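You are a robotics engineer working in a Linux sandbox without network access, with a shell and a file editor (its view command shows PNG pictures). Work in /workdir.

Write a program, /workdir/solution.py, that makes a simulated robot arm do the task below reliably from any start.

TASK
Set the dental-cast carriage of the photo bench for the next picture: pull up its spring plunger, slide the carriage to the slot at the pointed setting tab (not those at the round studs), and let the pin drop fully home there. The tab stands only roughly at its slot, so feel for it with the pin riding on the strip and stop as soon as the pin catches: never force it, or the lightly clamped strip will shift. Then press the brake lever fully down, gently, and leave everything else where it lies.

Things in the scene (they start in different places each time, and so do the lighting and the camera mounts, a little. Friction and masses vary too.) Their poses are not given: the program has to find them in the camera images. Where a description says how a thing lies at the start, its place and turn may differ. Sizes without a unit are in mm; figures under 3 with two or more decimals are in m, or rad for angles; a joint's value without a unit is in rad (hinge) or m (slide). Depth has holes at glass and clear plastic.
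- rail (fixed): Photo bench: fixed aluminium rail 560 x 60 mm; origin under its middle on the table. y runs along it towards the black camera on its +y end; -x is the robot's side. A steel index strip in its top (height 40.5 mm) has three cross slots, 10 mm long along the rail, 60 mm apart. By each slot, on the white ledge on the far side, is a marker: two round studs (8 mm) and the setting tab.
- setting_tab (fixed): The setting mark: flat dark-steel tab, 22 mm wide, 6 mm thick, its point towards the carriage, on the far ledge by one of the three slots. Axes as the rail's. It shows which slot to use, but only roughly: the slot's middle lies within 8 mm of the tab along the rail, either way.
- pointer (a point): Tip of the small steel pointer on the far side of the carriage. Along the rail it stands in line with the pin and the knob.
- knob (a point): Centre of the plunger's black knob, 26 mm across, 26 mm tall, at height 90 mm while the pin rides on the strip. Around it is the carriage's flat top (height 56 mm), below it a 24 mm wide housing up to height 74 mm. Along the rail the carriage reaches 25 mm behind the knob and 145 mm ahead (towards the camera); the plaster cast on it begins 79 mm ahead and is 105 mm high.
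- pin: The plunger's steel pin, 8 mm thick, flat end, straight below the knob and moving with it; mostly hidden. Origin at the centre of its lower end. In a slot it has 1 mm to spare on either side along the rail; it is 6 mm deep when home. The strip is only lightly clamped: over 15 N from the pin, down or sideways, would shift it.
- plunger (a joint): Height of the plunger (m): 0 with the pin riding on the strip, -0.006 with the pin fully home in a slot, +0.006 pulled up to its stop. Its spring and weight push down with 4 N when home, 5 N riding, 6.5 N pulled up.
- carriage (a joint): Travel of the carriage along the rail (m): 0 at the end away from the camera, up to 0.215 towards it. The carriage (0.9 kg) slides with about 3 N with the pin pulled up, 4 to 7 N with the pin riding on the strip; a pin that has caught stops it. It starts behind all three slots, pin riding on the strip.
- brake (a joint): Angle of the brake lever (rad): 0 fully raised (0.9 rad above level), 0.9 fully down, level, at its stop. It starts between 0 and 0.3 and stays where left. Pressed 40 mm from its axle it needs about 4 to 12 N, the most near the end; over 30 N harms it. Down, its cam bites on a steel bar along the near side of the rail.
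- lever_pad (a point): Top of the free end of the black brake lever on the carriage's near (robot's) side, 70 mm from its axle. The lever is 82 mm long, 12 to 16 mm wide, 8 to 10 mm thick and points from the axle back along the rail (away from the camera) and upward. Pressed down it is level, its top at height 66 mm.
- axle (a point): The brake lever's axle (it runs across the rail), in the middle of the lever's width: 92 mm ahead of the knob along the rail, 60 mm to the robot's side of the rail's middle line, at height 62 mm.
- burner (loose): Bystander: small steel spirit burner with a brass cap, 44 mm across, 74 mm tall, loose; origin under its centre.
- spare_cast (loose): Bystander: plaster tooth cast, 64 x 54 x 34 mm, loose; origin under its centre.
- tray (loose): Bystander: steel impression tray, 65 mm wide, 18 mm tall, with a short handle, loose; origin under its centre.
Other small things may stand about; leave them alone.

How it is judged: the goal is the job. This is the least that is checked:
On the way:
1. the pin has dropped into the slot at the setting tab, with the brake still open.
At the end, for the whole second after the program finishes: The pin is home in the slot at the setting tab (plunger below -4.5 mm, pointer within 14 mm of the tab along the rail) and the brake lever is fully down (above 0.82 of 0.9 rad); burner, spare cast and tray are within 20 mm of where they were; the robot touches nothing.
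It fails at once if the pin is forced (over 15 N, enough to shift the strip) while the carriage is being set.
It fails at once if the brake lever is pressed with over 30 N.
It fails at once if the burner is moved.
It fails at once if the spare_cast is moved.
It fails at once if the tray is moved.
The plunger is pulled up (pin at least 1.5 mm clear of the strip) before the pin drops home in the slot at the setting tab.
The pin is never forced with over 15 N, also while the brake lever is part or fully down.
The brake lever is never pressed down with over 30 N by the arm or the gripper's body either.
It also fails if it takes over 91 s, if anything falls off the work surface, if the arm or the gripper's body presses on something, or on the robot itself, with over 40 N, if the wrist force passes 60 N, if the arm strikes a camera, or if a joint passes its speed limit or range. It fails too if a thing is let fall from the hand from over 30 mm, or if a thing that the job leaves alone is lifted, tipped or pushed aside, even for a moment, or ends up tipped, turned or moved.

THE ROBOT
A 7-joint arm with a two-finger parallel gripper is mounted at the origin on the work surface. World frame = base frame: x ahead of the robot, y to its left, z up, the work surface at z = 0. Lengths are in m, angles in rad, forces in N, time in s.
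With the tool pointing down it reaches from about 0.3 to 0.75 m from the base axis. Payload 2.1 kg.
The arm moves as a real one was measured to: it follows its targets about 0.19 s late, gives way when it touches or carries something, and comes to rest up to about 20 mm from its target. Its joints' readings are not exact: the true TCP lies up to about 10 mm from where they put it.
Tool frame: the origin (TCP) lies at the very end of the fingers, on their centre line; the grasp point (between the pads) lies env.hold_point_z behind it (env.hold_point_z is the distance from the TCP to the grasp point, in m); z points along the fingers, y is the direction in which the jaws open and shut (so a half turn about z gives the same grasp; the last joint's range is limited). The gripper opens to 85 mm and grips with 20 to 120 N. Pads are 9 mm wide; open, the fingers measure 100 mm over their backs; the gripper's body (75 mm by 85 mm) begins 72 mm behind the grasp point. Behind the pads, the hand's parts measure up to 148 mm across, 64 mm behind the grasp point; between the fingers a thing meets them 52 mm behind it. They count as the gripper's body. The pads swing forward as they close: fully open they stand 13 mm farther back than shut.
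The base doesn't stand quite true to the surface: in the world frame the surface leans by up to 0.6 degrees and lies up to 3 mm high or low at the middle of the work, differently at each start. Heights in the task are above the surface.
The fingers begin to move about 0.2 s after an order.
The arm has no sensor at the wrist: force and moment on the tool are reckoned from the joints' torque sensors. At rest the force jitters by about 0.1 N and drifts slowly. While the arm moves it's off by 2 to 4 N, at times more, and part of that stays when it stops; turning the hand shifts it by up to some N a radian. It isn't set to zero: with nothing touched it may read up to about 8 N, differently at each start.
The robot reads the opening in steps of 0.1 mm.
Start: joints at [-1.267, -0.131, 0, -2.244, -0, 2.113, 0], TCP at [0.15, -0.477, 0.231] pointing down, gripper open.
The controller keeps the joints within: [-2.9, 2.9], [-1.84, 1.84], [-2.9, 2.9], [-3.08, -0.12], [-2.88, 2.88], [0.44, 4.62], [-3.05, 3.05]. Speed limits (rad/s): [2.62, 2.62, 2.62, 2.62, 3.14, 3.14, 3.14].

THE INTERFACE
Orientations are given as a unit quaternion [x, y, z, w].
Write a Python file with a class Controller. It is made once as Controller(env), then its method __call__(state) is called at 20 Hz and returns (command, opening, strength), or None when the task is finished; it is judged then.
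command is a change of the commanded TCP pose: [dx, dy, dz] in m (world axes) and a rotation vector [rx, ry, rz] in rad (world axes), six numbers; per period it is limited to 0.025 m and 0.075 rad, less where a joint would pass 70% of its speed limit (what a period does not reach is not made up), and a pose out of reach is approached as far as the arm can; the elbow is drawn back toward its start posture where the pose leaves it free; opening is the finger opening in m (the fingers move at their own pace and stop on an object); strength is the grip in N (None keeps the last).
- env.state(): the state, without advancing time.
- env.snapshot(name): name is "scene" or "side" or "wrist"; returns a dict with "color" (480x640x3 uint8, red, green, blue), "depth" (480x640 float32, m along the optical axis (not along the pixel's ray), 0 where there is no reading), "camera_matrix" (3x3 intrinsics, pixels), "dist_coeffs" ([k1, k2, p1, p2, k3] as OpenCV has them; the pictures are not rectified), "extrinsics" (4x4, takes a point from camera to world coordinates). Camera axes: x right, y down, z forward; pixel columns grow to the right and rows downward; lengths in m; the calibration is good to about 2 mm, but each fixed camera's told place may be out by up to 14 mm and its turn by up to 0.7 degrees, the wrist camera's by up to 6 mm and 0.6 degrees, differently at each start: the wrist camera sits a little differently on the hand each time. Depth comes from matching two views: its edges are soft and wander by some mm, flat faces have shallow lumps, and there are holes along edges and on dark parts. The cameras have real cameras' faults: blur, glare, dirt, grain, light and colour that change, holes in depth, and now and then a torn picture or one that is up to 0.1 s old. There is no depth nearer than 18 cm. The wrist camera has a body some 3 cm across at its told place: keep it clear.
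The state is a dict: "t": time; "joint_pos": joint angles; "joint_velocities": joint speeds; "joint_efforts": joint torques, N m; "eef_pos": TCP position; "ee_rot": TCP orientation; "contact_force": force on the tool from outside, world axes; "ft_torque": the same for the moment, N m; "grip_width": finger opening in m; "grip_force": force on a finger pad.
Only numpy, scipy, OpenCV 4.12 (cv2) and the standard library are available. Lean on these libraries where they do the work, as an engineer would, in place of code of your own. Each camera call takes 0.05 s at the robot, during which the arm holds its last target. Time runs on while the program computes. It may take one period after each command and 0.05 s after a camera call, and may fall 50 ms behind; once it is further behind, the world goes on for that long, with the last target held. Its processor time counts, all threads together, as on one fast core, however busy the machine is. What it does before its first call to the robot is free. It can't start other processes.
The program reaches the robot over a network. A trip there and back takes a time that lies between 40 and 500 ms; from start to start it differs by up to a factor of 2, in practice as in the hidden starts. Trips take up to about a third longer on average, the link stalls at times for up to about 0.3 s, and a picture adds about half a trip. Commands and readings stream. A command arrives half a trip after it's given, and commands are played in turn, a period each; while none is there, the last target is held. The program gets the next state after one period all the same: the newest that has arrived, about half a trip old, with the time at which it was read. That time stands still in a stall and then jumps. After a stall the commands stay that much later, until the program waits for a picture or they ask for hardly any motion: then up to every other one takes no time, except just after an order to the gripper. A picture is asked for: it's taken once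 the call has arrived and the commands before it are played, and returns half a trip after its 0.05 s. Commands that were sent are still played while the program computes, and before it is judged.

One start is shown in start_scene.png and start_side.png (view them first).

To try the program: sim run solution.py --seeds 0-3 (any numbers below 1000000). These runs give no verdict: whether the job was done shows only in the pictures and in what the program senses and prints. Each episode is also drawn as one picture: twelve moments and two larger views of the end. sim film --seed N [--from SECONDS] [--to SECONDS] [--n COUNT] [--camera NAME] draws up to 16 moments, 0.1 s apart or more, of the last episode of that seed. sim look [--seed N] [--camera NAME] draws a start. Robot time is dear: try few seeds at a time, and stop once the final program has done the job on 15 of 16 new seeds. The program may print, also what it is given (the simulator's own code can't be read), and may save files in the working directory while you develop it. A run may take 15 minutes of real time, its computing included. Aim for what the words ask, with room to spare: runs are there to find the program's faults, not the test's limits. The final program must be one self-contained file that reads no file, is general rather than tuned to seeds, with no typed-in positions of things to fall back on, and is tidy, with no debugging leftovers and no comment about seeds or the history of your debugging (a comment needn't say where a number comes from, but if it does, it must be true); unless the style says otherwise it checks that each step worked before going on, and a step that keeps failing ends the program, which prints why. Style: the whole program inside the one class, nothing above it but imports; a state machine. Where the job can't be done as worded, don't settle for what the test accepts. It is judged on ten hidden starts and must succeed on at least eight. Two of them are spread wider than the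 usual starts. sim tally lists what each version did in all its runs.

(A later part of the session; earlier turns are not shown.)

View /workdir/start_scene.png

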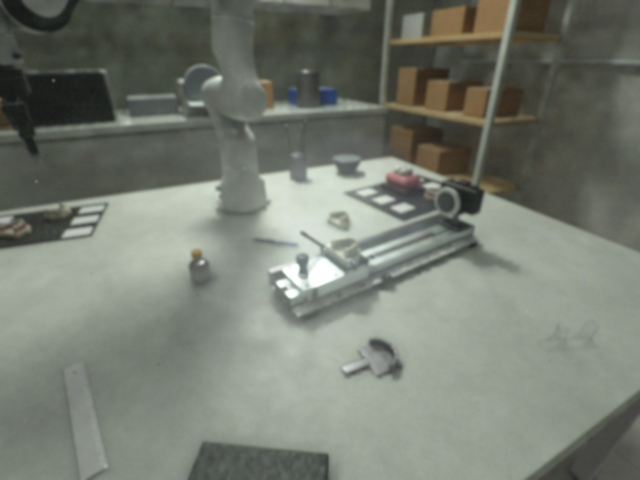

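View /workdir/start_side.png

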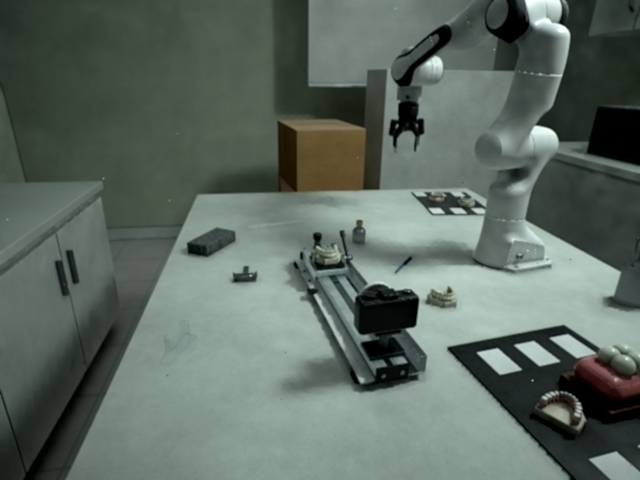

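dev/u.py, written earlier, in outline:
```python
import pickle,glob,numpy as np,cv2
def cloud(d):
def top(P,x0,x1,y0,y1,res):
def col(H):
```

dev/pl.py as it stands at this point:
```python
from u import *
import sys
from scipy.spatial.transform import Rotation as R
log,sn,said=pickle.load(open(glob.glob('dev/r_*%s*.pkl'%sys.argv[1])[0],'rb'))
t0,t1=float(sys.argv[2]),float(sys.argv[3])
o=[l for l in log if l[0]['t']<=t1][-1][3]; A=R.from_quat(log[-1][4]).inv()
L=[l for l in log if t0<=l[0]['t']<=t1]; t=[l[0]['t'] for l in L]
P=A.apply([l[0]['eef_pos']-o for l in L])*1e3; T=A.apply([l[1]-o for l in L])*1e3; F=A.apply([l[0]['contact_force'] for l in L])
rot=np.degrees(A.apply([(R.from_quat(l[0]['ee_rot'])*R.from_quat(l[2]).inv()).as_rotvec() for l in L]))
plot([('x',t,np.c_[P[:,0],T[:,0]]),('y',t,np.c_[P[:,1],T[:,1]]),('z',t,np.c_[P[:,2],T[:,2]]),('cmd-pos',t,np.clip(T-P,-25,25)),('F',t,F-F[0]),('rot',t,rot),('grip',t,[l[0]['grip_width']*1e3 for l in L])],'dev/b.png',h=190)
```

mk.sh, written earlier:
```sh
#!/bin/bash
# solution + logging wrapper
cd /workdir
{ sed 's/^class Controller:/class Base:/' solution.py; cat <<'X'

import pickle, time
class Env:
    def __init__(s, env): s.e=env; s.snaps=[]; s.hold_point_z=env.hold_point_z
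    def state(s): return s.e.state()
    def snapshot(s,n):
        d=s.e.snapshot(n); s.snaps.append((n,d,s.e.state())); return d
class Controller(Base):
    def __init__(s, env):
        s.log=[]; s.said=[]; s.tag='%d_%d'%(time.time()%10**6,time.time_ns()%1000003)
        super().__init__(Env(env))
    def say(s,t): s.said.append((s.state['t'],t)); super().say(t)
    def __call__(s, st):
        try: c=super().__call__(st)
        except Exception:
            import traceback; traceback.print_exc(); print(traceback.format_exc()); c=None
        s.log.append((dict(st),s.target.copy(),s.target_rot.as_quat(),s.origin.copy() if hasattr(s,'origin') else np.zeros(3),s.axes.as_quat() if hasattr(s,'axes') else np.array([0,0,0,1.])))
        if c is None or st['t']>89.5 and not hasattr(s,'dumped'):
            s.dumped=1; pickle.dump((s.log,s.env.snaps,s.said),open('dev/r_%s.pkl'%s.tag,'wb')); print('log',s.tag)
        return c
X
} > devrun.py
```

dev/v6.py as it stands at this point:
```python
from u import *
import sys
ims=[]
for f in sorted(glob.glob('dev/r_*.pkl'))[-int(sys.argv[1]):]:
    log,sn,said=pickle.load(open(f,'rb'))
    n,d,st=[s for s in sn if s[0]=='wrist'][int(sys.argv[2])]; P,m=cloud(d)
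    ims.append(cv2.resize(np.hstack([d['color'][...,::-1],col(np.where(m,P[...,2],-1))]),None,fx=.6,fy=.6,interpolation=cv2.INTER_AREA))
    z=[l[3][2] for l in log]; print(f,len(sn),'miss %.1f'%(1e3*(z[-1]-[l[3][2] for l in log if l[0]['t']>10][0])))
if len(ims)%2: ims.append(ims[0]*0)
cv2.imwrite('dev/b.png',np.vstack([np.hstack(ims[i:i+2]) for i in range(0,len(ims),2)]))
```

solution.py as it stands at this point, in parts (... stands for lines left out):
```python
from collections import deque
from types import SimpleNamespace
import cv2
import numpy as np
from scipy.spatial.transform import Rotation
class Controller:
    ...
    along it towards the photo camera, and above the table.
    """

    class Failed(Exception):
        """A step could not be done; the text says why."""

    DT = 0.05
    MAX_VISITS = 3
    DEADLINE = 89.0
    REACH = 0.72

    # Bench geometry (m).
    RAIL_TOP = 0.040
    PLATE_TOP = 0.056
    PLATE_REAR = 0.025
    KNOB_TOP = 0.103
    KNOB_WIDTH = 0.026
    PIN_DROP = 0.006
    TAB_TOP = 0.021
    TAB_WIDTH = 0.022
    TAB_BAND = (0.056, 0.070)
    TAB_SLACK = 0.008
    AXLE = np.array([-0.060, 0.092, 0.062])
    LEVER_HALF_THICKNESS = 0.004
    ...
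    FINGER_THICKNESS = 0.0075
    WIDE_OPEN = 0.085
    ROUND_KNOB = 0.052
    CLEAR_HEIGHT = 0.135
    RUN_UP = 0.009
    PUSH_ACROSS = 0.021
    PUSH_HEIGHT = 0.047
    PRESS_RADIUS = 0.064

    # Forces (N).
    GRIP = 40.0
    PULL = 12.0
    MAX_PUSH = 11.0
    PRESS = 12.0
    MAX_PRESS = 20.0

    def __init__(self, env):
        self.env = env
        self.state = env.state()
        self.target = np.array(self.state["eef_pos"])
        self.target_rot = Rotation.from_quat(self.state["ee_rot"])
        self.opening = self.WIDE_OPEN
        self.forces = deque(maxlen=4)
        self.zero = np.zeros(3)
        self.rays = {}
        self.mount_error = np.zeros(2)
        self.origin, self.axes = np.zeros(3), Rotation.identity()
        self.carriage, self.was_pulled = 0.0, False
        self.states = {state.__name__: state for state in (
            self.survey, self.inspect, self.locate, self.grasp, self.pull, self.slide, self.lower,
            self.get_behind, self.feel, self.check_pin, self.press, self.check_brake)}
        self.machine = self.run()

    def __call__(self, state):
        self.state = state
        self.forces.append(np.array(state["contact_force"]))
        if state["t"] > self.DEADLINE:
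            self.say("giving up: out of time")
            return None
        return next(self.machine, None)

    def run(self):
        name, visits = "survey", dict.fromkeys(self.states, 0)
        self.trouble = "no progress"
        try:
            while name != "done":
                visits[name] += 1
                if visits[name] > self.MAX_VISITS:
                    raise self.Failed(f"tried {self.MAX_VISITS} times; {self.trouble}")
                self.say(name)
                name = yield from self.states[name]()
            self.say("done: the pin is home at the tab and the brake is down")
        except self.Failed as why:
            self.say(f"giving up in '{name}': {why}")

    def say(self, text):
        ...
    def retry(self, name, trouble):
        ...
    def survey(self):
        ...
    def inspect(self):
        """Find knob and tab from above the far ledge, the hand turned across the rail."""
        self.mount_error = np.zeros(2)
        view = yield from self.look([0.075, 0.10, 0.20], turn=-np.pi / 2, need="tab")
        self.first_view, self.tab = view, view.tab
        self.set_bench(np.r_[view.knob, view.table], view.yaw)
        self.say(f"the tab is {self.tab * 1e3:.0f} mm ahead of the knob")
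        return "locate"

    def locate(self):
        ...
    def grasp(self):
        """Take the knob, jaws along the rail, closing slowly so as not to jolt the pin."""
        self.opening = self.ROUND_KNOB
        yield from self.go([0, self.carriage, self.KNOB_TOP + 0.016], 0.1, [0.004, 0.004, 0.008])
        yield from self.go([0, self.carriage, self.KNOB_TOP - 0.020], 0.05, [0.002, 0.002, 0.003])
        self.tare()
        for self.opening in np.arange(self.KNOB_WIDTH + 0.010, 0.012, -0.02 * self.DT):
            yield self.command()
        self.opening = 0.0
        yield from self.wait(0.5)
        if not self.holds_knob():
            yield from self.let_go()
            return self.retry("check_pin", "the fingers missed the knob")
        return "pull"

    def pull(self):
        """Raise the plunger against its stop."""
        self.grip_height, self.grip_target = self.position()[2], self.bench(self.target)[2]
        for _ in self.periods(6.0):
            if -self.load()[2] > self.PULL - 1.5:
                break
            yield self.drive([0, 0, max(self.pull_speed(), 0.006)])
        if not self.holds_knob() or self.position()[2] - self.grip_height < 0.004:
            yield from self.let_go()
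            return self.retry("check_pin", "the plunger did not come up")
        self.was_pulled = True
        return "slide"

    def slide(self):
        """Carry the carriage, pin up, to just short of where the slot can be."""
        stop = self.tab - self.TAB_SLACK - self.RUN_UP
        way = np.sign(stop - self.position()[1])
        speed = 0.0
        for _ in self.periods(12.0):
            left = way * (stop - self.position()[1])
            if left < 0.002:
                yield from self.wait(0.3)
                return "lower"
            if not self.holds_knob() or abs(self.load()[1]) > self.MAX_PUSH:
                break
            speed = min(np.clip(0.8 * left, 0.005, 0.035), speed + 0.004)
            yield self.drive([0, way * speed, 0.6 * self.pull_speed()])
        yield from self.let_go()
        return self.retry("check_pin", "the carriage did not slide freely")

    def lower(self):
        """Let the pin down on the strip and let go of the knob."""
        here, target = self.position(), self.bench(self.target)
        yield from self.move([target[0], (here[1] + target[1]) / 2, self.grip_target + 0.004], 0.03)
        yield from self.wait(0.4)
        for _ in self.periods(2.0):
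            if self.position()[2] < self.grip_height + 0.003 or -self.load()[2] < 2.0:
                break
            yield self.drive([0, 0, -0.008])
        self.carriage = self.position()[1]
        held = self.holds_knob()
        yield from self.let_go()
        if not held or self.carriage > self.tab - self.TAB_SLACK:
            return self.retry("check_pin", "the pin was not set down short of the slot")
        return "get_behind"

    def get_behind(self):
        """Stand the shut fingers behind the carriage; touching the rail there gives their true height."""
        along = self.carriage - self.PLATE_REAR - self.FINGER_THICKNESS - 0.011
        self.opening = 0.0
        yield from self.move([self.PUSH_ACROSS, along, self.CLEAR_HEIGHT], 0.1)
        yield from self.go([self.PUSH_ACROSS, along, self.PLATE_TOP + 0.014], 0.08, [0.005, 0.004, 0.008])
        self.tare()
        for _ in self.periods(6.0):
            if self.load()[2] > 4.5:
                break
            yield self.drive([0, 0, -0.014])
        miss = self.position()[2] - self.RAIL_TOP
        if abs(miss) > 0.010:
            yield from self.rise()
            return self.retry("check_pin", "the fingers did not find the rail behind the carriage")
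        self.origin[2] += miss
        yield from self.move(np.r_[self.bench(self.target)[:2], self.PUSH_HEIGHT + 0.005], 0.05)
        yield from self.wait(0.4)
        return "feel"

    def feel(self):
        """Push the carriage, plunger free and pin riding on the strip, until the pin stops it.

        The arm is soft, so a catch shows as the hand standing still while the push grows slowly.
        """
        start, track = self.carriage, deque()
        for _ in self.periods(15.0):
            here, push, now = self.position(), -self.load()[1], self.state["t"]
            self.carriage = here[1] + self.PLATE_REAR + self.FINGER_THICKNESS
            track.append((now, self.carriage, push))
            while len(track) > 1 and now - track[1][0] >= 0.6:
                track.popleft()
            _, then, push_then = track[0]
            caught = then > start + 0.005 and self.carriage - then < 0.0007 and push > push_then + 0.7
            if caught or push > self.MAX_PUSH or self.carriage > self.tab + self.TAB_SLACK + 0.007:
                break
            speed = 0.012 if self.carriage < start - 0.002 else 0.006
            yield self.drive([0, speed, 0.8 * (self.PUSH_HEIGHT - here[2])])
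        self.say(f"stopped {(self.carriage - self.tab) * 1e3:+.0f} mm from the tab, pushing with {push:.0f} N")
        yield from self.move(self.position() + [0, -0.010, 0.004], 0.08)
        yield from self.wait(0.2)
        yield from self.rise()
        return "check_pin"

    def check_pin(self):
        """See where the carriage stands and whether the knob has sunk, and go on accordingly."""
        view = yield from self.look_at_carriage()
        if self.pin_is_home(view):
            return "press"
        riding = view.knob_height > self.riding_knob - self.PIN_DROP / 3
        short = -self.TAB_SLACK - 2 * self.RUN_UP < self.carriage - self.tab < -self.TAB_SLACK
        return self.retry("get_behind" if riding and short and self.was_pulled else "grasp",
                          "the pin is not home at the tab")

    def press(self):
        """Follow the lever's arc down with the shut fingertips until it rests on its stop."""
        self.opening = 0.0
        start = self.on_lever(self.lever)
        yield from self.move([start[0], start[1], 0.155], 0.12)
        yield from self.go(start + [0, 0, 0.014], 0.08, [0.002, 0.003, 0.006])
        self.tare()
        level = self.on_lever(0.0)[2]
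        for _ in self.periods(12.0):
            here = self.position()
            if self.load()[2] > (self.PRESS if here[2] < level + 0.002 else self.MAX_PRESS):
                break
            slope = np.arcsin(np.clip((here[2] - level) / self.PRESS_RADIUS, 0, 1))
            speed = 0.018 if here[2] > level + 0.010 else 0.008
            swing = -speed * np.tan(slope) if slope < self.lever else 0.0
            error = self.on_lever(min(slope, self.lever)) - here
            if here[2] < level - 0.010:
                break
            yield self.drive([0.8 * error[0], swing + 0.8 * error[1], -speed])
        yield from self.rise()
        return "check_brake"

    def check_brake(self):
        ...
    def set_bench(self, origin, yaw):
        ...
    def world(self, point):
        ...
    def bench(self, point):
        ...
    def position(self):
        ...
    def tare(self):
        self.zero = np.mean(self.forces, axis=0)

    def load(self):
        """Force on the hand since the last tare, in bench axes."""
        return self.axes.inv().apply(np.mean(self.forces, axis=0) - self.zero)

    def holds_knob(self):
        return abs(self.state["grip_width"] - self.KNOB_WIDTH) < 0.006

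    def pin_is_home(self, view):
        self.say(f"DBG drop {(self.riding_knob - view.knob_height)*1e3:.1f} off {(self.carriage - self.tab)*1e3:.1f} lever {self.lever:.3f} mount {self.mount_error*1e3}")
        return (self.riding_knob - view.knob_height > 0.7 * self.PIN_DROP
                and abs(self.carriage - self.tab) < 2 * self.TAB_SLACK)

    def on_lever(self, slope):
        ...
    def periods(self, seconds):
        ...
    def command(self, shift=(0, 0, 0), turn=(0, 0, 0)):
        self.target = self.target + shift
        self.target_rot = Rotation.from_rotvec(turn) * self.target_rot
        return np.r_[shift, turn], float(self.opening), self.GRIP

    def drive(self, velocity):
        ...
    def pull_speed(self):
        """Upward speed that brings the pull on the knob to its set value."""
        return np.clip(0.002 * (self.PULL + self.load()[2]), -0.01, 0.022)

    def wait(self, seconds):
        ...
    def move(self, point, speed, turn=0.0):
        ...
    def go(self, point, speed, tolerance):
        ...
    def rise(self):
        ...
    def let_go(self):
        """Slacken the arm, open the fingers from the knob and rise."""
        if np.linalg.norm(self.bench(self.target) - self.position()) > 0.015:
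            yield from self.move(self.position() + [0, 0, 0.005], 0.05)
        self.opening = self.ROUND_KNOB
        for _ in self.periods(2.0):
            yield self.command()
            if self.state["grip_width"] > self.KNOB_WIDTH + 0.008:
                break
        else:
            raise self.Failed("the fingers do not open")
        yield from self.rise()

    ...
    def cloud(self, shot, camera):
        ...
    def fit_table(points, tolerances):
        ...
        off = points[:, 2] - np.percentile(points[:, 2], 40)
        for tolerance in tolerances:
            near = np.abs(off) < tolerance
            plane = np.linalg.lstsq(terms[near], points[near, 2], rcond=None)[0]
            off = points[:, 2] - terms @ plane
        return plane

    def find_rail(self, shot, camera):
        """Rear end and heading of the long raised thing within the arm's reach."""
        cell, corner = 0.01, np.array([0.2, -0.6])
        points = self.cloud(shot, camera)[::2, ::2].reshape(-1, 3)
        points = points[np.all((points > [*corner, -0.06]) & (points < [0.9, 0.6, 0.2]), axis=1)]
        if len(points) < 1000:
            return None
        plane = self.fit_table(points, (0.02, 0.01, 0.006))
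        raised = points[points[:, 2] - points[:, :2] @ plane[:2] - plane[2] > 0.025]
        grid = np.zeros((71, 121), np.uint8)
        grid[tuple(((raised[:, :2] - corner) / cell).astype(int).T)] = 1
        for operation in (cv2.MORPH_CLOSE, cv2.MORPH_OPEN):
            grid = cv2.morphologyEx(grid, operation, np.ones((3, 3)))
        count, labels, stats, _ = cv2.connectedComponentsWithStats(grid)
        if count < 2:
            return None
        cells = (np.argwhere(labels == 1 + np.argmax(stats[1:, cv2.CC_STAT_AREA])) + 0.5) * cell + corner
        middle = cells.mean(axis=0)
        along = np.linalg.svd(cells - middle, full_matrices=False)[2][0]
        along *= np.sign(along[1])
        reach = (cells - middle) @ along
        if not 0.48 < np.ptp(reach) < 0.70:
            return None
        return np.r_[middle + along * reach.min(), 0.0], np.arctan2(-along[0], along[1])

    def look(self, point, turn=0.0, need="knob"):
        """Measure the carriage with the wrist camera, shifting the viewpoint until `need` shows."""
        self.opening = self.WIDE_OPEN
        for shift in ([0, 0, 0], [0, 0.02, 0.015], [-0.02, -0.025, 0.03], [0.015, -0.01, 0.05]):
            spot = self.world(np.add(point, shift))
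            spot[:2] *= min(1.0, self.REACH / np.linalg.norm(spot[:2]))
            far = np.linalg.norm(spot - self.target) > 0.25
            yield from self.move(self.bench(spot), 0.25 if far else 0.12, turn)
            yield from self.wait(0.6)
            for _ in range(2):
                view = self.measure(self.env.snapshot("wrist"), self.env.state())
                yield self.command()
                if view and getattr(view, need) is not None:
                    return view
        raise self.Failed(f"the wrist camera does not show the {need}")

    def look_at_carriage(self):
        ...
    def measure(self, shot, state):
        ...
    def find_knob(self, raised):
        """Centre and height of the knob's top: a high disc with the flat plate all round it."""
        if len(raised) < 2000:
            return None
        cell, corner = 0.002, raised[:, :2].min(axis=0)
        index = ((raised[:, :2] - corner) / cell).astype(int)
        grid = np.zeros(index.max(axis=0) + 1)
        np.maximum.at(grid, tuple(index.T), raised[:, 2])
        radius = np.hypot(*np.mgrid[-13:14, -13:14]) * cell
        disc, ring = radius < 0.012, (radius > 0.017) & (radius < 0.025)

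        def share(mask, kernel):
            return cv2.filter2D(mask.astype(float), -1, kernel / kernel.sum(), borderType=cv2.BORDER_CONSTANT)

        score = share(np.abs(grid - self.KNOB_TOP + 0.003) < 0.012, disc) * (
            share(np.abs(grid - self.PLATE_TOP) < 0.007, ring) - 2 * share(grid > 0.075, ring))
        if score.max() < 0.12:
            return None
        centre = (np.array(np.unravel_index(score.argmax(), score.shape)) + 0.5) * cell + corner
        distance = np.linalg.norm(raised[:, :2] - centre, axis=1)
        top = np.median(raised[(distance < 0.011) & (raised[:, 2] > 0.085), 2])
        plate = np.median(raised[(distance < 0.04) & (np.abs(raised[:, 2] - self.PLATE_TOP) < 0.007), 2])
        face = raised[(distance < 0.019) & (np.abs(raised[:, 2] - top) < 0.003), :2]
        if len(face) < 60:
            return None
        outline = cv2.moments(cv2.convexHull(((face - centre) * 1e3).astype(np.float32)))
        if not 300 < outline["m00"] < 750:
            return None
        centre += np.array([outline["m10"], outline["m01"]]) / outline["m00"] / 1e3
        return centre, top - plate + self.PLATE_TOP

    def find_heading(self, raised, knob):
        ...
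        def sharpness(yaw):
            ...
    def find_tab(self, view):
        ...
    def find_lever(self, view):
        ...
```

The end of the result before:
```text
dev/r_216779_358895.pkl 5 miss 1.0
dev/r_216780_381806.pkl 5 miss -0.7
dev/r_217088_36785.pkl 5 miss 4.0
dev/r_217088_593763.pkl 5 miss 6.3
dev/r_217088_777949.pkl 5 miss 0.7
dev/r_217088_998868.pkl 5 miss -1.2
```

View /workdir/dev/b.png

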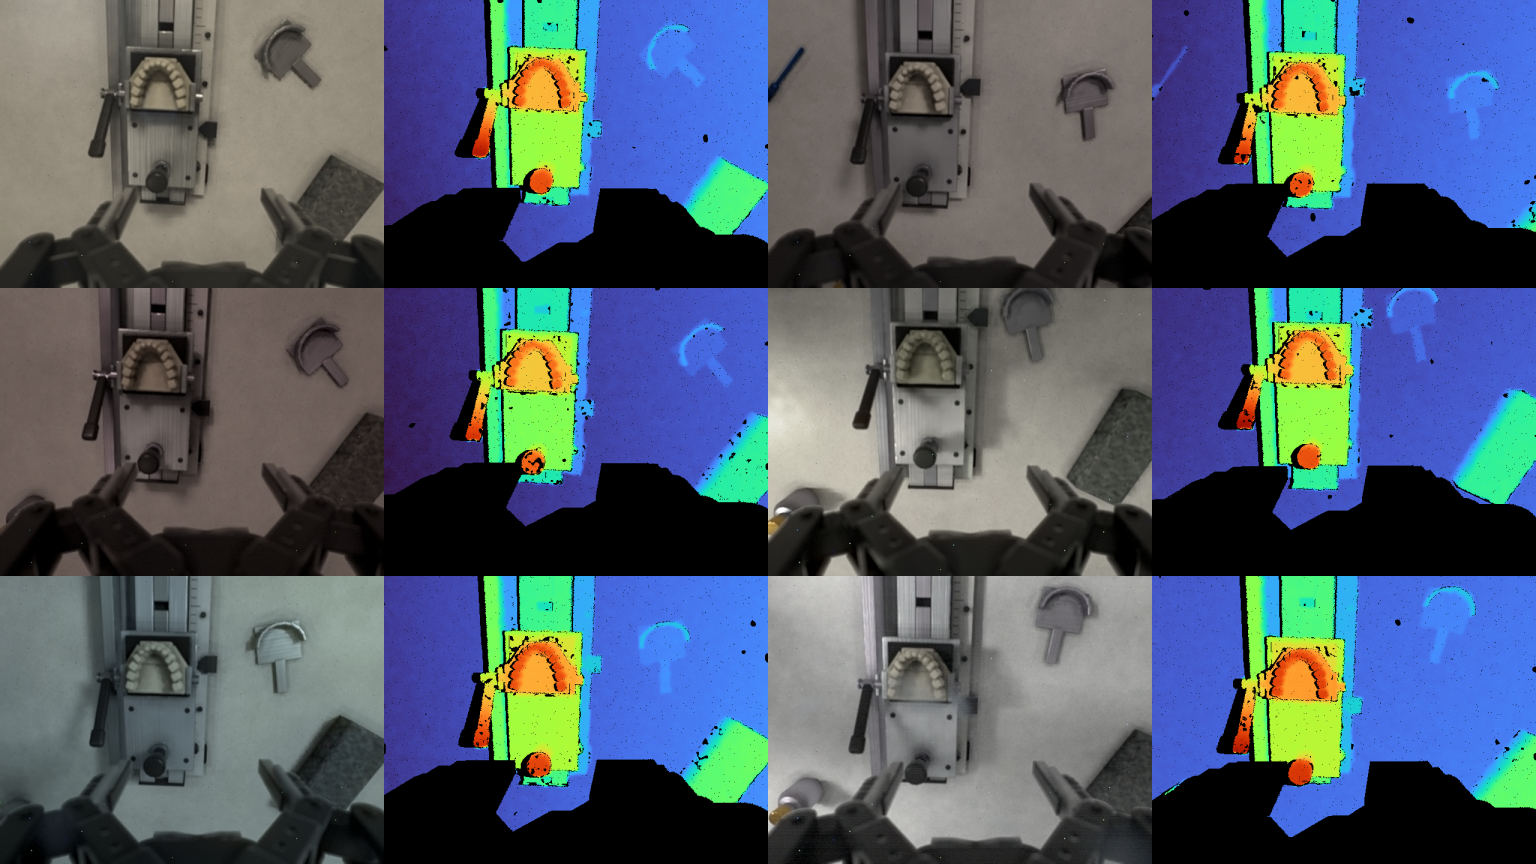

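```bash
cd /workdir; cat > dev/edit2.py <<'EOF'
s=open('solution.py').read()
def rep(a,b):
    global s
    assert s.count(a)==1,(s.count(a),a); s=s.replace(a,b)
rep('''    GRIP = 40.0
    PULL = 12.0
''','''    LIGHT_GRIP = 20.0
    GRIP = 40.0
    PULL = 9.5
    MAX_PULL = 13.0
''')
rep('''    RAIL_TOP = 0.040
''','''    BENCH_SIZE = (0.12, 0.58)
    RAIL_TOP = 0.040
''')
rep('self.opening = self.WIDE_OPEN\n        self.forces = deque(maxlen=4)\n','self.opening, self.strength = self.WIDE_OPEN, self.GRIP\n        self.forces = deque(maxlen=4)\n        self.track = deque()\n')
rep('''        if state["t"] > self.DEADLINE:''','''        self.track.append((state["t"], np.array(state["eef_pos"]), np.mean(self.forces, axis=0)))
        while len(self.track) > 1 and state["t"] - self.track[1][0] >= self.STALL_TIME:
            self.track.popleft()
        if state["t"] > self.DEADLINE:''')
rep('    MAX_VISITS = 3\n','    STALL_TIME = 0.6\n    MAX_VISITS = 3\n')
rep('float(self.opening), self.GRIP','float(self.opening), self.strength')
rep('[0.075, 0.10, 0.20]','[0.06, 0.09, 0.23]')
rep('''        self.opening = self.ROUND_KNOB
        yield from self.go([0, self.carriage, self.KNOB_TOP + 0.016]''','''        self.opening, self.strength = self.ROUND_KNOB, self.LIGHT_GRIP
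        yield from self.go([0, self.carriage, self.KNOB_TOP + 0.018]''')
rep('self.KNOB_TOP - 0.020], 0.05, [0.002, 0.002, 0.003]','self.KNOB_TOP - 0.018], 0.05, [0.002, 0.002, 0.002]')
rep('''            if -self.load()[2] > self.PULL - 1.5:
                break
            yield self.drive([0, 0, max(self.pull_speed(), 0.006)])
''','''            pull, lift = -self.load()[2], self.position()[2] - self.grip_height
            if pull > self.MAX_PULL or (pull > self.PULL - 1.0 and lift > 0.0055):
                break
            if pull > 3.0:
                self.strength = self.GRIP
            yield self.drive([0, 0, max(self.pull_speed(), 0.005)])
''')
rep('''        speed = 0.0
        for _ in self.periods(12.0):
            left = way * (stop - self.position()[1])
''','''        speed, top = 0.0, self.position()[2]
        for _ in self.periods(14.0):
            here = self.position()
            left = way * (stop - here[1])
''')
rep('''0.005, 0.035), speed + 0.004)
            yield self.drive([0, way * speed, 0.6 * self.pull_speed()])
''','''0.005, 0.026), speed + 0.003)
            sinking = here[2] < top - 0.0025 and -self.load()[2] < self.MAX_PULL
            yield self.drive([0, way * speed, 0.006 if sinking else self.pull_speed()])
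''')
rep('np.clip(0.002 * (self.PULL + self.load()[2]), -0.01, 0.022)','np.clip(0.0022 * (self.PULL + self.load()[2]), -0.015, 0.022)')
rep('''        self.opening = 0.0
        yield from self.move([self.PUSH_ACROSS''','''        self.opening, self.strength = 0.0, self.GRIP
        yield from self.move([self.PUSH_ACROSS''')
rep('''            if self.load()[2] > 4.5:
                break
''','''            moved, loaded = self.lately()
            if self.load()[2] > 9.0 or (self.load()[2] > 3.0 and moved[2] > -0.004 and loaded[2] > 2.0):
                break
''')
rep('if abs(miss) > 0.010:','if abs(miss) > 0.012:')
a=s.index('        start, track = self.carriage'); b=s.index('        self.say(f"stopped')
s=s[:a]+'''        start = self.carriage
        for _ in self.periods(15.0):
            here, push = self.position(), -self.load()[1]
            moved, loaded = self.lately()
            self.carriage = here[1] + self.PLATE_REAR + self.FINGER_THICKNESS
            caught = self.carriage > start + 0.005 and moved[1] < 0.0007 and -loaded[1] > 0.7
            if caught or push > self.MAX_PUSH or self.carriage > self.tab + self.TAB_SLACK + 0.007:
                break
            low = self.PUSH_HEIGHT - here[2]
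            speed = 0.012 if self.carriage < start - 0.002 else 0.006
            yield self.drive([0, speed, 0.8 * (low - np.clip(low, -0.001, 0.001))])
'''+s[b:]
rep('''    def holds_knob(self):''','''    def lately(self):
        """How far the hand has moved and its load has changed over the last moments, in bench axes."""
        (_, place_then, force_then), (_, place, force) = self.track[0], self.track[-1]
        return self.axes.inv().apply([place - place_then, force - force_then])

    def holds_knob(self):''')
rep('''        short = -self.TAB_SLACK - 2 * self.RUN_UP < self.carriage - self.tab < -self.TAB_SLACK
''','''        short = -self.TAB_SLACK - 2 * self.RUN_UP < self.carriage - self.tab < self.TAB_SLACK
''')
rep('''            if self.load()[2] > (self.PRESS if here[2] < level + 0.002 else self.MAX_PRESS):
                break
''','''            enough = self.PRESS if here[2] < level + 0.001 else self.MAX_PRESS
            if self.load()[2] > enough or here[2] < level - 0.010:
                break
''')
rep('''            if here[2] < level - 0.010:
                break
            yield''','''            yield''')
a=s.index('    def find_rail('); b=s.index('    def look(self')
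s=s[:a]+'''    def find_rail(self, shot, camera):
        """Rear end and heading of the bench-sized box that best covers what stands above the table."""
        points = self.cloud(shot, camera)[::2, ::2].reshape(-1, 3)
        points = points[np.all((points > [0.2, -0.65, -0.06]) & (points < [0.9, 0.65, 0.2]), axis=1)]
        if len(points) < 1000:
            return None
        plane = self.fit_table(points, (0.02, 0.01, 0.006))
        heights = points[:, 2] - points[:, :2] @ plane[:2] - plane[2]
        cell, half = 0.01, 1.2
        size = round(2 * half / cell)
        box = tuple(round(side / cell) for side in self.BENCH_SIZE[::-1])

        def fit(yaw):
            axes = Rotation.from_euler("z", yaw)
            index = ((axes.inv().apply(points)[:, :2] + half) / cell).astype(int)
            grid = np.zeros((size, size), np.float32)
            grid[tuple(index[heights < 0.008].T)] = -1
            grid[tuple(index[heights > 0.025].T)] = 1
            _, cover, _, spot = cv2.minMaxLoc(cv2.blur(grid, box))
            middle = np.array(spot[::-1]) * cell - half
            return cover, axes.apply([middle[0], middle[1] - self.BENCH_SIZE[1] / 2, 0]), yaw

        cover, rear, yaw = max(map(fit, np.radians(np.arange(-45, 46, 1.5))), key=lambda found: found[0])
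        self.say(f"DBG cover {cover:.2f}")
        return (rear, yaw) if cover > 0.25 else None

'''+s[b:]
rep('''        if not 300 < outline''','''        self.say(f"DBG area {outline['m00']:.0f} n {len(face)} score {score.max():.2f}")
        if not 300 < outline''')
open('solution.py','w').write(s)
EOF
python3 dev/edit2.py
cat > dev/t2.py <<'E'
import sys; sys.path.insert(0,'.')
from u import *
import time
from solution import Controller
np.set_printoptions(precision=1,suppress=True)
for f in sorted(glob.glob('dev/[pr]*_*.pkl')):
    sn=pickle.load(open(f,'rb'))[1]
    class E: state=lambda s=None: sn[0][2]
    c=Controller(E); o=[]; c.say=lambda t:o.append(t[4:]) if 'tab' not in t else 0
    fr=[]
    for n,d,st in sn:
        if n!='wrist' and st['t']<2:
            t=time.time(); fr.append(c.find_rail(d,n)); t=time.time()-t
    c.set_bench(*fr[0]); vs=[c.measure(d,st) for n,d,st in sn if n=='wrist']; v=[v for v in vs if v][0]
    for r in fr:
        if r: c.set_bench(*r); print(f[4:],c.bench(np.r_[v.knob,0])*1e3,'dyaw %.1f t %.2f'%(np.degrees(v.yaw-r[1]),t))
    print('   ',o)
E
python3 dev/t2.py
```

```text
p1_16245890.pkl [20.3 43.1  0. ] dyaw -2.6 t 0.12
p1_16245890.pkl [20.3 43.1  0. ] dyaw -2.6 t 0.12
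    ['cover 0.71', 'cover 0.53', 'area 395 n 345 score 0.49', 'area 419 n 819 score 0.60', 'area 428 n 936 score 0.69']
p1_16246043.pkl [23.2 53.1  0. ] dyaw -2.0 t 0.08
p1_16246043.pkl [13.2 53.1  0. ] dyaw -2.0 t 0.08
    ['cover 0.79', 'cover 0.32', 'area 372 n 376 score 0.64', 'area 375 n 716 score 0.67']
p2_16477044.pkl [23.4 50.4  0. ] dyaw -4.0 t 0.09
    ['cover 0.78', 'area 452 n 977 score 0.65', 'area 430 n 1109 score 0.71', 'area 396 n 1128 score 0.87', 'area 420 n 1338 score 0.57']
p2_16477205.pkl [21.3 73.4  0. ] dyaw -2.4 t 0.09
    ['cover 0.78', 'area 425 n 977 score 0.62', 'area 416 n 1123 score 0.67', 'area 417 n 1152 score 0.82', 'area 461 n 1273 score 0.54']
p2_16477236.pkl [11.1 51.8  0. ] dyaw -2.9 t 0.09
    ['cover 0.74', 'area 426 n 696 score 0.61', 'area 412 n 969 score 0.72', 'area 449 n 1166 score 0.83', 'area 432 n 1337 score 0.58']
p2_16477262.pkl [15.4 55.8  0. ] dyaw -2.0 t 0.15
    ['cover 0.79', 'area 405 n 712 score 0.64', 'area 430 n 1064 score 0.73', 'area 419 n 966 score 0.87', 'area 430 n 1215 score 0.48']
r_216779_358895.pkl [23.6 51.3  0. ] dyaw -4.0 t 0.14
    ['cover 0.78', 'area 427 n 912 score 0.64', 'area 432 n 1321 score 0.71', 'area 439 n 1274 score 0.69', 'area 428 n 1162 score 0.72']
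r_216780_381806.pkl [11.  53.3  0. ] dyaw -2.8 t 0.14
    ['cover 0.74', 'area 420 n 819 score 0.61', 'area 430 n 1140 score 0.71', 'area 407 n 1086 score 0.72', 'area 425 n 1103 score 0.72']
r_217088_36785.pkl [15.9 56.7  0. ] dyaw -2.3 t 0.15
    ['cover 0.79', 'area 413 n 640 score 0.61', 'area 441 n 1283 score 0.65', 'area 467 n 1039 score 0.68', 'area 423 n 984 score 0.67']
r_217088_593763.pkl [21.3 73.7  0. ] dyaw -2.3 t 0.14
    ['cover 0.78', 'area 414 n 920 score 0.66', 'area 421 n 1263 score 0.65', 'area 423 n 1148 score 0.71', 'area 411 n 1065 score 0.72']
r_217088_777949.pkl [22.7 45.3  0. ] dyaw -1.2 t 0.14
    ['cover 0.79', 'area 445 n 819 score 0.64', 'area 435 n 1370 score 0.69', 'area 428 n 1243 score 0.73', 'area 439 n 1229 score 0.71']
r_217088_998868.pkl [16.9 37.1  0. ] dyaw -3.2 t 0.15
    ['cover 0.79', 'area 467 n 979 score 0.70', 'area 433 n 1315 score 0.69', 'area 428 n 1200 score 0.72', 'area 431 n 1166 score 0.68']
```

```bash
cd /workdir; cat > dev/edit3.py <<'EOF'
s=open('solution.py').read()
def rep(a,b):
    global s
    assert s.count(a)==1,(s.count(a),a); s=s.replace(a,b)
s=''.join(l for l in s.splitlines(True) if 'DBG' not in l)
rep('[0.06, 0.09, 0.23]','[0.06, 0.072, 0.23]')
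rep('if not 300 < outline["m00"] < 750','if not 340 < outline["m00"] < 650')
rep('DEADLINE = 89.0','DEADLINE = 88.0')
rep('        self.trouble = "no progress"\n','')
rep('''        self.carriage, self.was_pulled = 0.0, False
''','''        self.carriage, self.was_pulled = 0.0, False
        self.trouble = "no progress"
''')
rep('''        self.carriage = self.position()[1]
        held =''','''        held =''')
rep('''        """Slacken the arm, open the fingers from the knob and rise."""
''','''        """Note where the carriage is, slacken the arm, open the fingers from the knob and rise."""
        self.carriage = self.position()[1]
''')
open('solution.py','w').write(s)
s=open('dev/mk.sh').read()
rep("    def say(s,t):","""    def pin_is_home(s,v):
        s.say('  drop %.1f off %.1f lever %.3f mount %s'%((s.riding_knob-v.knob_height)*1e3,(s.carriage-s.tab)*1e3,s.lever,(s.mount_error*1e3).round(1))); return super().pin_is_home(v)
    def say(s,t):""")
open('dev/mk.sh','w').write(s)
EOF
python3 dev/edit3.py; dev/mk.sh
cat > dev/st.py <<'E'
from u import *
import sys
from scipy.spatial.transform import Rotation as R
for f in sorted(glob.glob('dev/r_*.pkl'))[-int(sys.argv[1]):]:
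    log,sn,said=pickle.load(open(f,'rb'))
    A=R.from_quat(log[-1][4]).inv(); t=np.array([l[0]['t'] for l in log]); F=A.apply([l[0]['contact_force'] for l in log]); P=A.apply([l[0]['eef_pos']-log[-1][3] for l in log])*1e3
    T={}
    for tt,n in said: T.setdefault(n,tt)
    w=lambda a,b:(t>=a)&(t<=b)
    try:
        z0=F[w(T['pull']-1.8,T['pull']-1.4)].mean(0); g=F[w(T['pull']-1.4,T['pull']+.4)]-z0
        sl=w(T['slide']+.5,T['lower']); lo=F[w(T['lower'],T['get_behind'])]-z0
        zr=P[w(T['pull']-.1,T['pull'])][:,2].mean()
        z1=F[w(T['feel']-2.6,T['feel']-2.0)].mean(0); fe=w(T['feel']+1,T['check_pin']-1.2)
        miss=1e3*(log[-1][3][2]-[l[3][2] for l in log if l[0]['t']>10][0])
        print(f[6:-4],'jolt %.1f pull %.1f..%.1f lift %.1f..%.1f lowerDown %.1f push %.1f pushz %.0f..%.0f pushx %.0f..%.0f gripz %.0f miss %.1f snaps %d'%(g[:,2].max(),-(F[sl]-z0)[:,2].max(),-(F[sl]-z0)[:,2].min(),P[sl,2].min()-zr,P[sl,2].max()-zr,lo[:,2].max(),-(F[fe]-z1)[:,1].min(),P[fe,2].min(),P[fe,2].max(),P[fe,0].min(),P[fe,0].max(),zr,miss,len(sn)))
    except Exception as e: print(f,e)
E
sim run devrun.py --seeds 10-13 | grep -Ev '\] [a-z_]+$'; python3 dev/st.py 8
```

```text
seed 10: ran (47.02 s, 0.26 s of it while the program computed)
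  peaks (forces smoothed over 0.04 s; joint_speed as a share of its limit): {'wrist_N': 17.03, 'joint_speed': 0.43}
  printed:
    [  3.5 s] the tab is 64 mm ahead of the knob
    [ 30.7 s] stopped -3 mm from the tab, pushing with 5 N
    [ 34.3 s]   drop 6.0 off -2.0 lever 0.617 mount [1.4 5.4]
    [ 45.5 s]   drop 6.0 off -4.2 lever -0.017 mount [1.4 5.4]
    [ 45.5 s] done: the pin is home at the tab and the brake is down
    log 217319_280013
seed 11: ran (51.93 s, 0.41 s of it while the program computed)
  peaks (forces smoothed over 0.04 s; joint_speed as a share of its limit): {'wrist_N': 15.92, 'joint_speed': 0.42}
  printed:
    [  3.5 s] the tab is 101 mm ahead of the knob
    [ 35.2 s] stopped +10 mm from the tab, pushing with 4 N
    [ 38.7 s]   drop 5.9 off 11.1 lever 0.732 mount [ 2.8 -1. ]
    [ 50.4 s]   drop 5.9 off 9.0 lever -0.020 mount [ 2.8 -1. ]
    [ 50.4 s] done: the pin is home at the tab and the brake is down
    log 217319_76072
seed 12: ran (52.35 s, 0.43 s of it while the program computed)
  peaks (forces smoothed over 0.04 s; joint_speed as a share of its limit): {'wrist_N': 14.82, 'joint_speed': 0.42}
  printed:
    [  4.1 s] the tab is 156 mm ahead of the knob
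    [ 36.7 s] stopped -1 mm from the tab, pushing with 5 N
    [ 40.2 s]   drop 6.0 off 0.5 lever 0.819 mount [-3.1  2.2]
    [ 50.8 s]   drop 5.9 off -1.8 lever -0.022 mount [-3.1  2.2]
    [ 50.8 s] done: the pin is home at the tab and the brake is down
    log 217319_465345
seed 13: ran (53.76 s, 0.27 s of it while the program computed)
  peaks (forces smoothed over 0.04 s; joint_speed as a share of its limit): {'wrist_N': 14.66, 'joint_speed': 0.41}
  printed:
    [  3.7 s] the tab is 160 mm ahead of the knob
    [ 38.6 s] stopped +12 mm from the tab, pushing with 5 N
    [ 42.1 s]   drop 5.9 off 12.3 lever 0.743 mount [-1.6 -2.4]
    [ 52.2 s]   drop 6.1 off 9.7 lever -0.020 mount [-1.6 -2.4]
    [ 52.2 s] done: the pin is home at the tab and the brake is down
    log 217319_653406
seed 10 drawn, picture: /workdir/pics/film_16_10.png
seed 11 drawn, picture: /workdir/pics/film_16_11.png
seed 12 drawn, picture: /workdir/pics/film_16_12.png
seed 13 drawn, picture: /workdir/pics/film_16_13.png
4 run
217088_36785 jolt 3.1 pull 8.7..12.6 lift 6.4..6.7 lowerDown 1.5 push 7.3 pushz 45..47 pushx 23..25 gripz 79 miss 4.0 snaps 5
217088_593763 jolt 5.8 pull 9.2..18.8 lift 6.0..6.5 lowerDown 0.5 push 7.2 pushz 45..47 pushx 24..24 gripz 77 miss 6.3 snaps 5
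217088_777949 jolt 2.6 pull 9.1..14.3 lift 6.5..7.2 lowerDown -0.3 push 6.1 pushz 45..47 pushx 23..24 gripz 80 miss 0.7 snaps 5
217088_998868 jolt 2.7 pull 9.4..12.2 lift 6.3..6.4 lowerDown 5.1 push 5.5 pushz 45..47 pushx 24..26 gripz 84 miss -1.2 snaps 5
217319_280013 jolt 2.9 pull 7.8..10.7 lift 6.5..6.6 lowerDown 0.7 push 7.1 pushz 45..46 pushx 24..27 gripz 79 miss 4.4 snaps 5
217319_465345 jolt 5.0 pull 6.9..15.3 lift 6.1..6.6 lowerDown 7.6 push 7.4 pushz 45..47 pushx 26..27 gripz 86 miss -2.7 snaps 5
217319_653406 jolt 1.9 pull 5.9..11.8 lift 6.3..6.8 lowerDown 0.7 push 6.4 pushz 45..46 pushx 26..26 gripz 88 miss -2.6 snaps 5
217319_76072 jolt 3.2 pull 7.5..10.7 lift 6.2..6.6 lowerDown 8.7 push 4.3 pushz 45..46 pushx 25..26 gripz 82 miss 2.9 snaps 5
```

```bash
cd /workdir; python3 dev/pl.py 76072 10 24
```

View /workdir/dev/b.png

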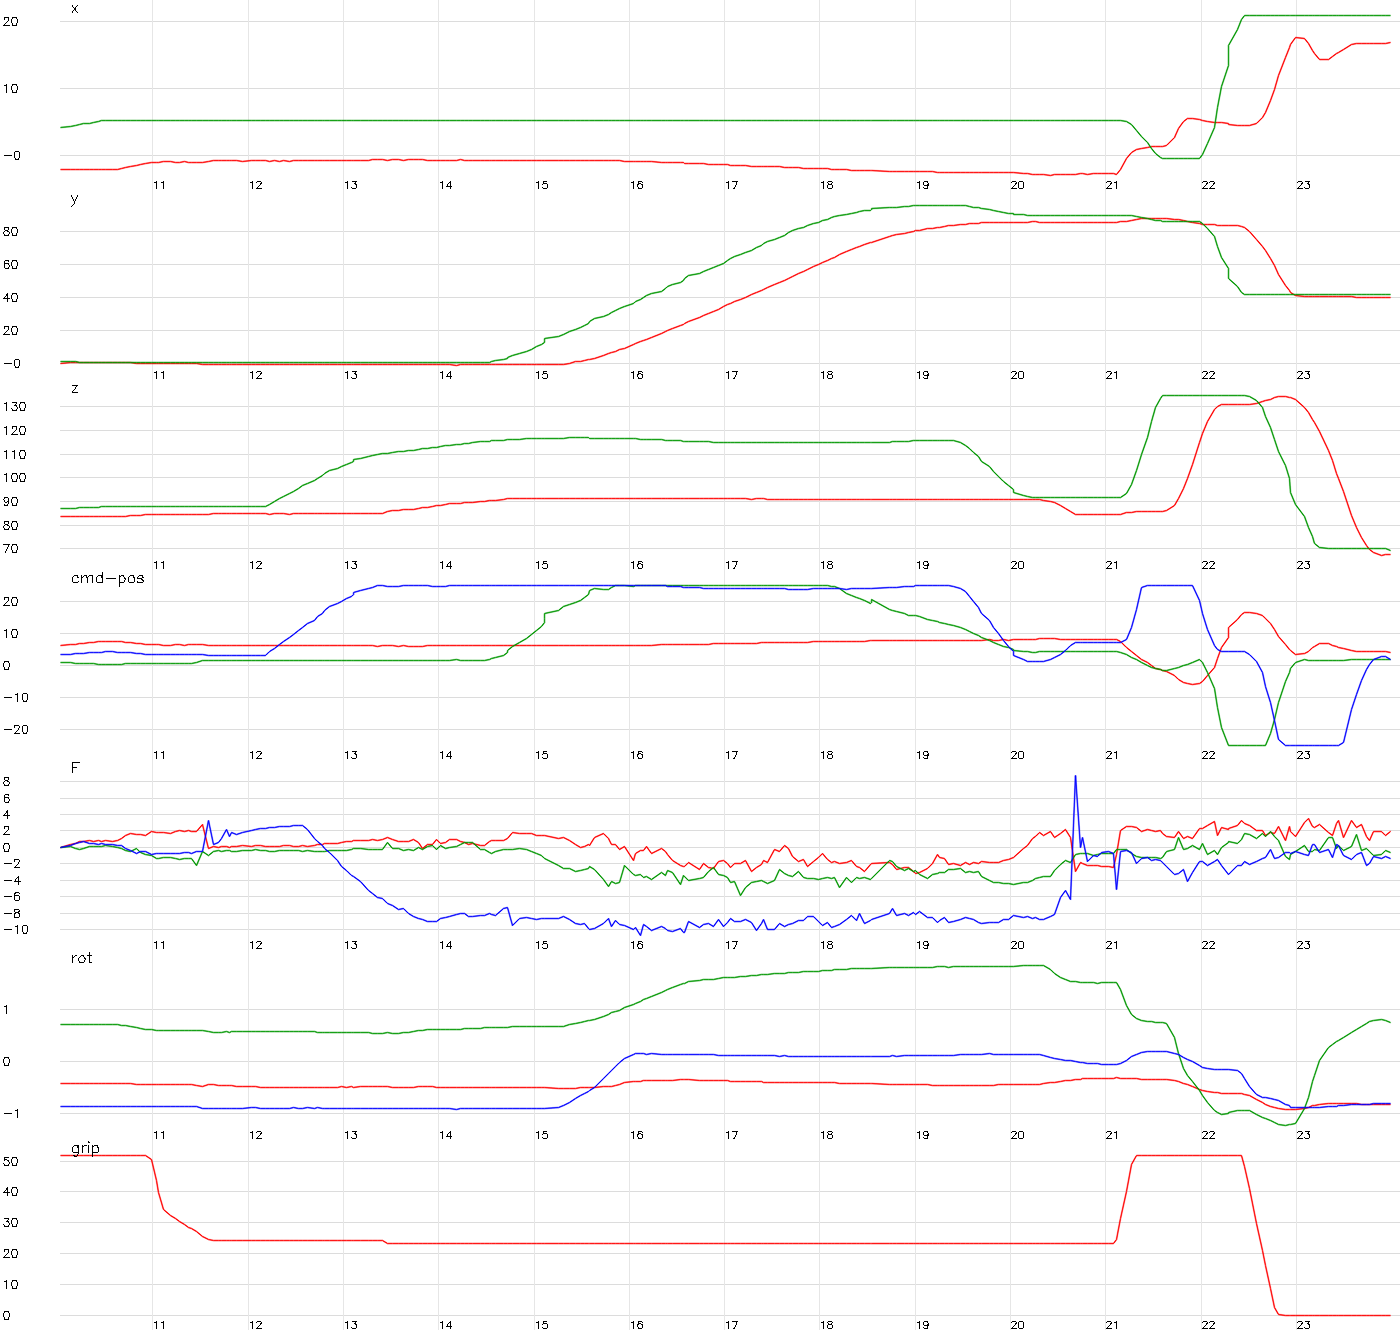

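```bash
cd /workdir; cat > dev/edit4.py <<'EOF'
s=open('solution.py').read()
def rep(a,b):
    global s
    assert s.count(a)==1,(s.count(a),a); s=s.replace(a,b)
a=s.index('        """Let the pin down on the strip'); b=s.index('        held =')
s=s[:a]+'''        """Let the pin down on the strip, slowly so that it lands softly, and let go of the knob."""
        top = self.position()[2]
        for _ in self.periods(7.0):
            here, target = self.position(), self.bench(self.target)
            if here[2] < top - 0.004 or -self.load()[2] < 1.0:
                break
            yield self.drive([0, 0.25 * (here[1] - target[1]), -0.008])
        yield from self.wait(0.2)
'''+s[b:]
rep('self.grip_height, self.grip_target = self.position()[2], self.bench(self.target)[2]','start = self.position()[2]')
s=s.replace('self.grip_height','start')
rep('''np.arange(self.KNOB_WIDTH + 0.010, 0.012, -0.02 * self.DT):
            yield self.command()
        self.opening = 0.0
        yield from self.wait(0.5)
''','''np.arange(self.KNOB_WIDTH + 0.007, self.KNOB_WIDTH - 0.010, -0.009 * self.DT):
            yield self.command()
        yield from self.wait(0.7)
''')
rep('self.strength = self.GRIP\n            yield','self.opening, self.strength = 0.0, self.GRIP\n            yield')
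rep('self.TAB_SLACK + 0.007:','self.TAB_SLACK + 0.011:')
rep('< 2 * self.TAB_SLACK)','< self.TAB_SLACK + 0.010)')
rep('''        if np.linalg.norm(self.bench(self.target) - self.position()) > 0.015:
            yield from self.move(self.position() + [0, 0, 0.005], 0.05)
''','''        if np.linalg.norm(self.bench(self.target) - self.position()) > 0.020:
            yield from self.move(self.position() + [0, 0, 0.010], 0.01)
''')
open('solution.py','w').write(s)
EOF
python3 dev/edit4.py; dev/mk.sh; sed -i "s/T\['pull'\]-1.8,T\['pull'\]-1.4/T['pull']-2.6,T['pull']-2.2/; s/w(T\['pull'\]-1.4,/w(T['pull']-2.2,/" dev/st.py
sim run devrun.py --seeds 11-14 | grep -Ev '\] [a-z_]+$'; python3 dev/st.py 4
```

```text
seed 11: ran (55.26 s, 0.43 s of it while the program computed)
  peaks (forces smoothed over 0.04 s; joint_speed as a share of its limit): {'wrist_N': 14.52, 'joint_speed': 0.42}
  printed:
    [  3.5 s] the tab is 101 mm ahead of the knob
    [ 38.3 s] stopped +10 mm from the tab, pushing with 5 N
    [ 41.8 s]   drop 6.1 off 11.1 lever 0.729 mount [ 2.8 -1. ]
    [ 53.5 s]   drop 5.8 off 8.9 lever -0.018 mount [ 2.8 -1. ]
    [ 53.5 s] done: the pin is home at the tab and the brake is down
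    log 217438_330025
seed 12: ran (53.24 s, 0.44 s of it while the program computed)
  peaks (forces smoothed over 0.04 s; joint_speed as a share of its limit): {'wrist_N': 15.19, 'joint_speed': 0.42}
  printed:
    [  4.1 s] the tab is 156 mm ahead of the knob
    [ 37.5 s] stopped -1 mm from the tab, pushing with 7 N
    [ 41.0 s]   drop 6.1 off 0.6 lever 0.825 mount [-3.1  2.2]
    [ 51.8 s]   drop 6.0 off -1.9 lever -0.016 mount [-3.1  2.2]
    [ 51.8 s] done: the pin is home at the tab and the brake is down
    log 217438_680652
seed 13: ran (57.18 s, 0.28 s of it while the program computed)
  peaks (forces smoothed over 0.04 s; joint_speed as a share of its limit): {'wrist_N': 17.4, 'joint_speed': 0.41}
  printed:
    [  3.7 s] the tab is 160 mm ahead of the knob
    [ 41.5 s] stopped +12 mm from the tab, pushing with 4 N
    [ 44.9 s]   drop 5.9 off 12.1 lever 0.740 mount [-1.6 -2.4]
    [ 55.6 s]   drop 6.0 off 9.7 lever -0.020 mount [-1.6 -2.4]
    [ 55.6 s] done: the pin is home at the tab and the brake is down
    log 217438_501407
seed 14: ran (52.78 s, 0.32 s of it while the program computed)
  peaks (forces smoothed over 0.04 s; joint_speed as a share of its limit): {'wrist_N': 15.8, 'joint_speed': 0.43}
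  printed:
    [  3.9 s] the tab is 35 mm ahead of the knob
    [ 36.3 s] stopped +3 mm from the tab, pushing with 6 N
    [ 39.6 s]   drop 5.9 off 4.2 lever 0.802 mount [0.3 0.1]
    [ 51.3 s]   drop 6.0 off 2.4 lever -0.021 mount [0.3 0.1]
    [ 51.3 s] done: the pin is home at the tab and the brake is down
    log 217439_342844
seed 11 drawn, picture: /workdir/pics/film_20_11.png
seed 12 drawn, picture: /workdir/pics/film_20_12.png
seed 13 drawn, picture: /workdir/pics/film_20_13.png
seed 14 drawn, picture: /workdir/pics/film_20_14.png
4 run
217438_330025 jolt 3.7 pull 7.1..10.6 lift 6.2..6.6 lowerDown -0.5 push 7.0 pushz 45..46 pushx 25..26 gripz 82 miss 2.9 snaps 5
217438_501407 jolt 3.7 pull 7.1..10.6 lift 6.6..6.8 lowerDown 1.8 push 5.8 pushz 45..46 pushx 25..26 gripz 88 miss -2.6 snaps 5
217438_680652 jolt 3.6 pull 6.4..15.1 lift 6.1..6.6 lowerDown 0.5 push 8.2 pushz 45..47 pushx 25..27 gripz 86 miss -2.7 snaps 5
217439_342844 jolt 4.6 pull 6.7..9.5 lift 6.4..6.6 lowerDown 1.5 push 6.8 pushz 45..46 pushx 24..26 gripz 86 miss -0.6 snaps 5
```

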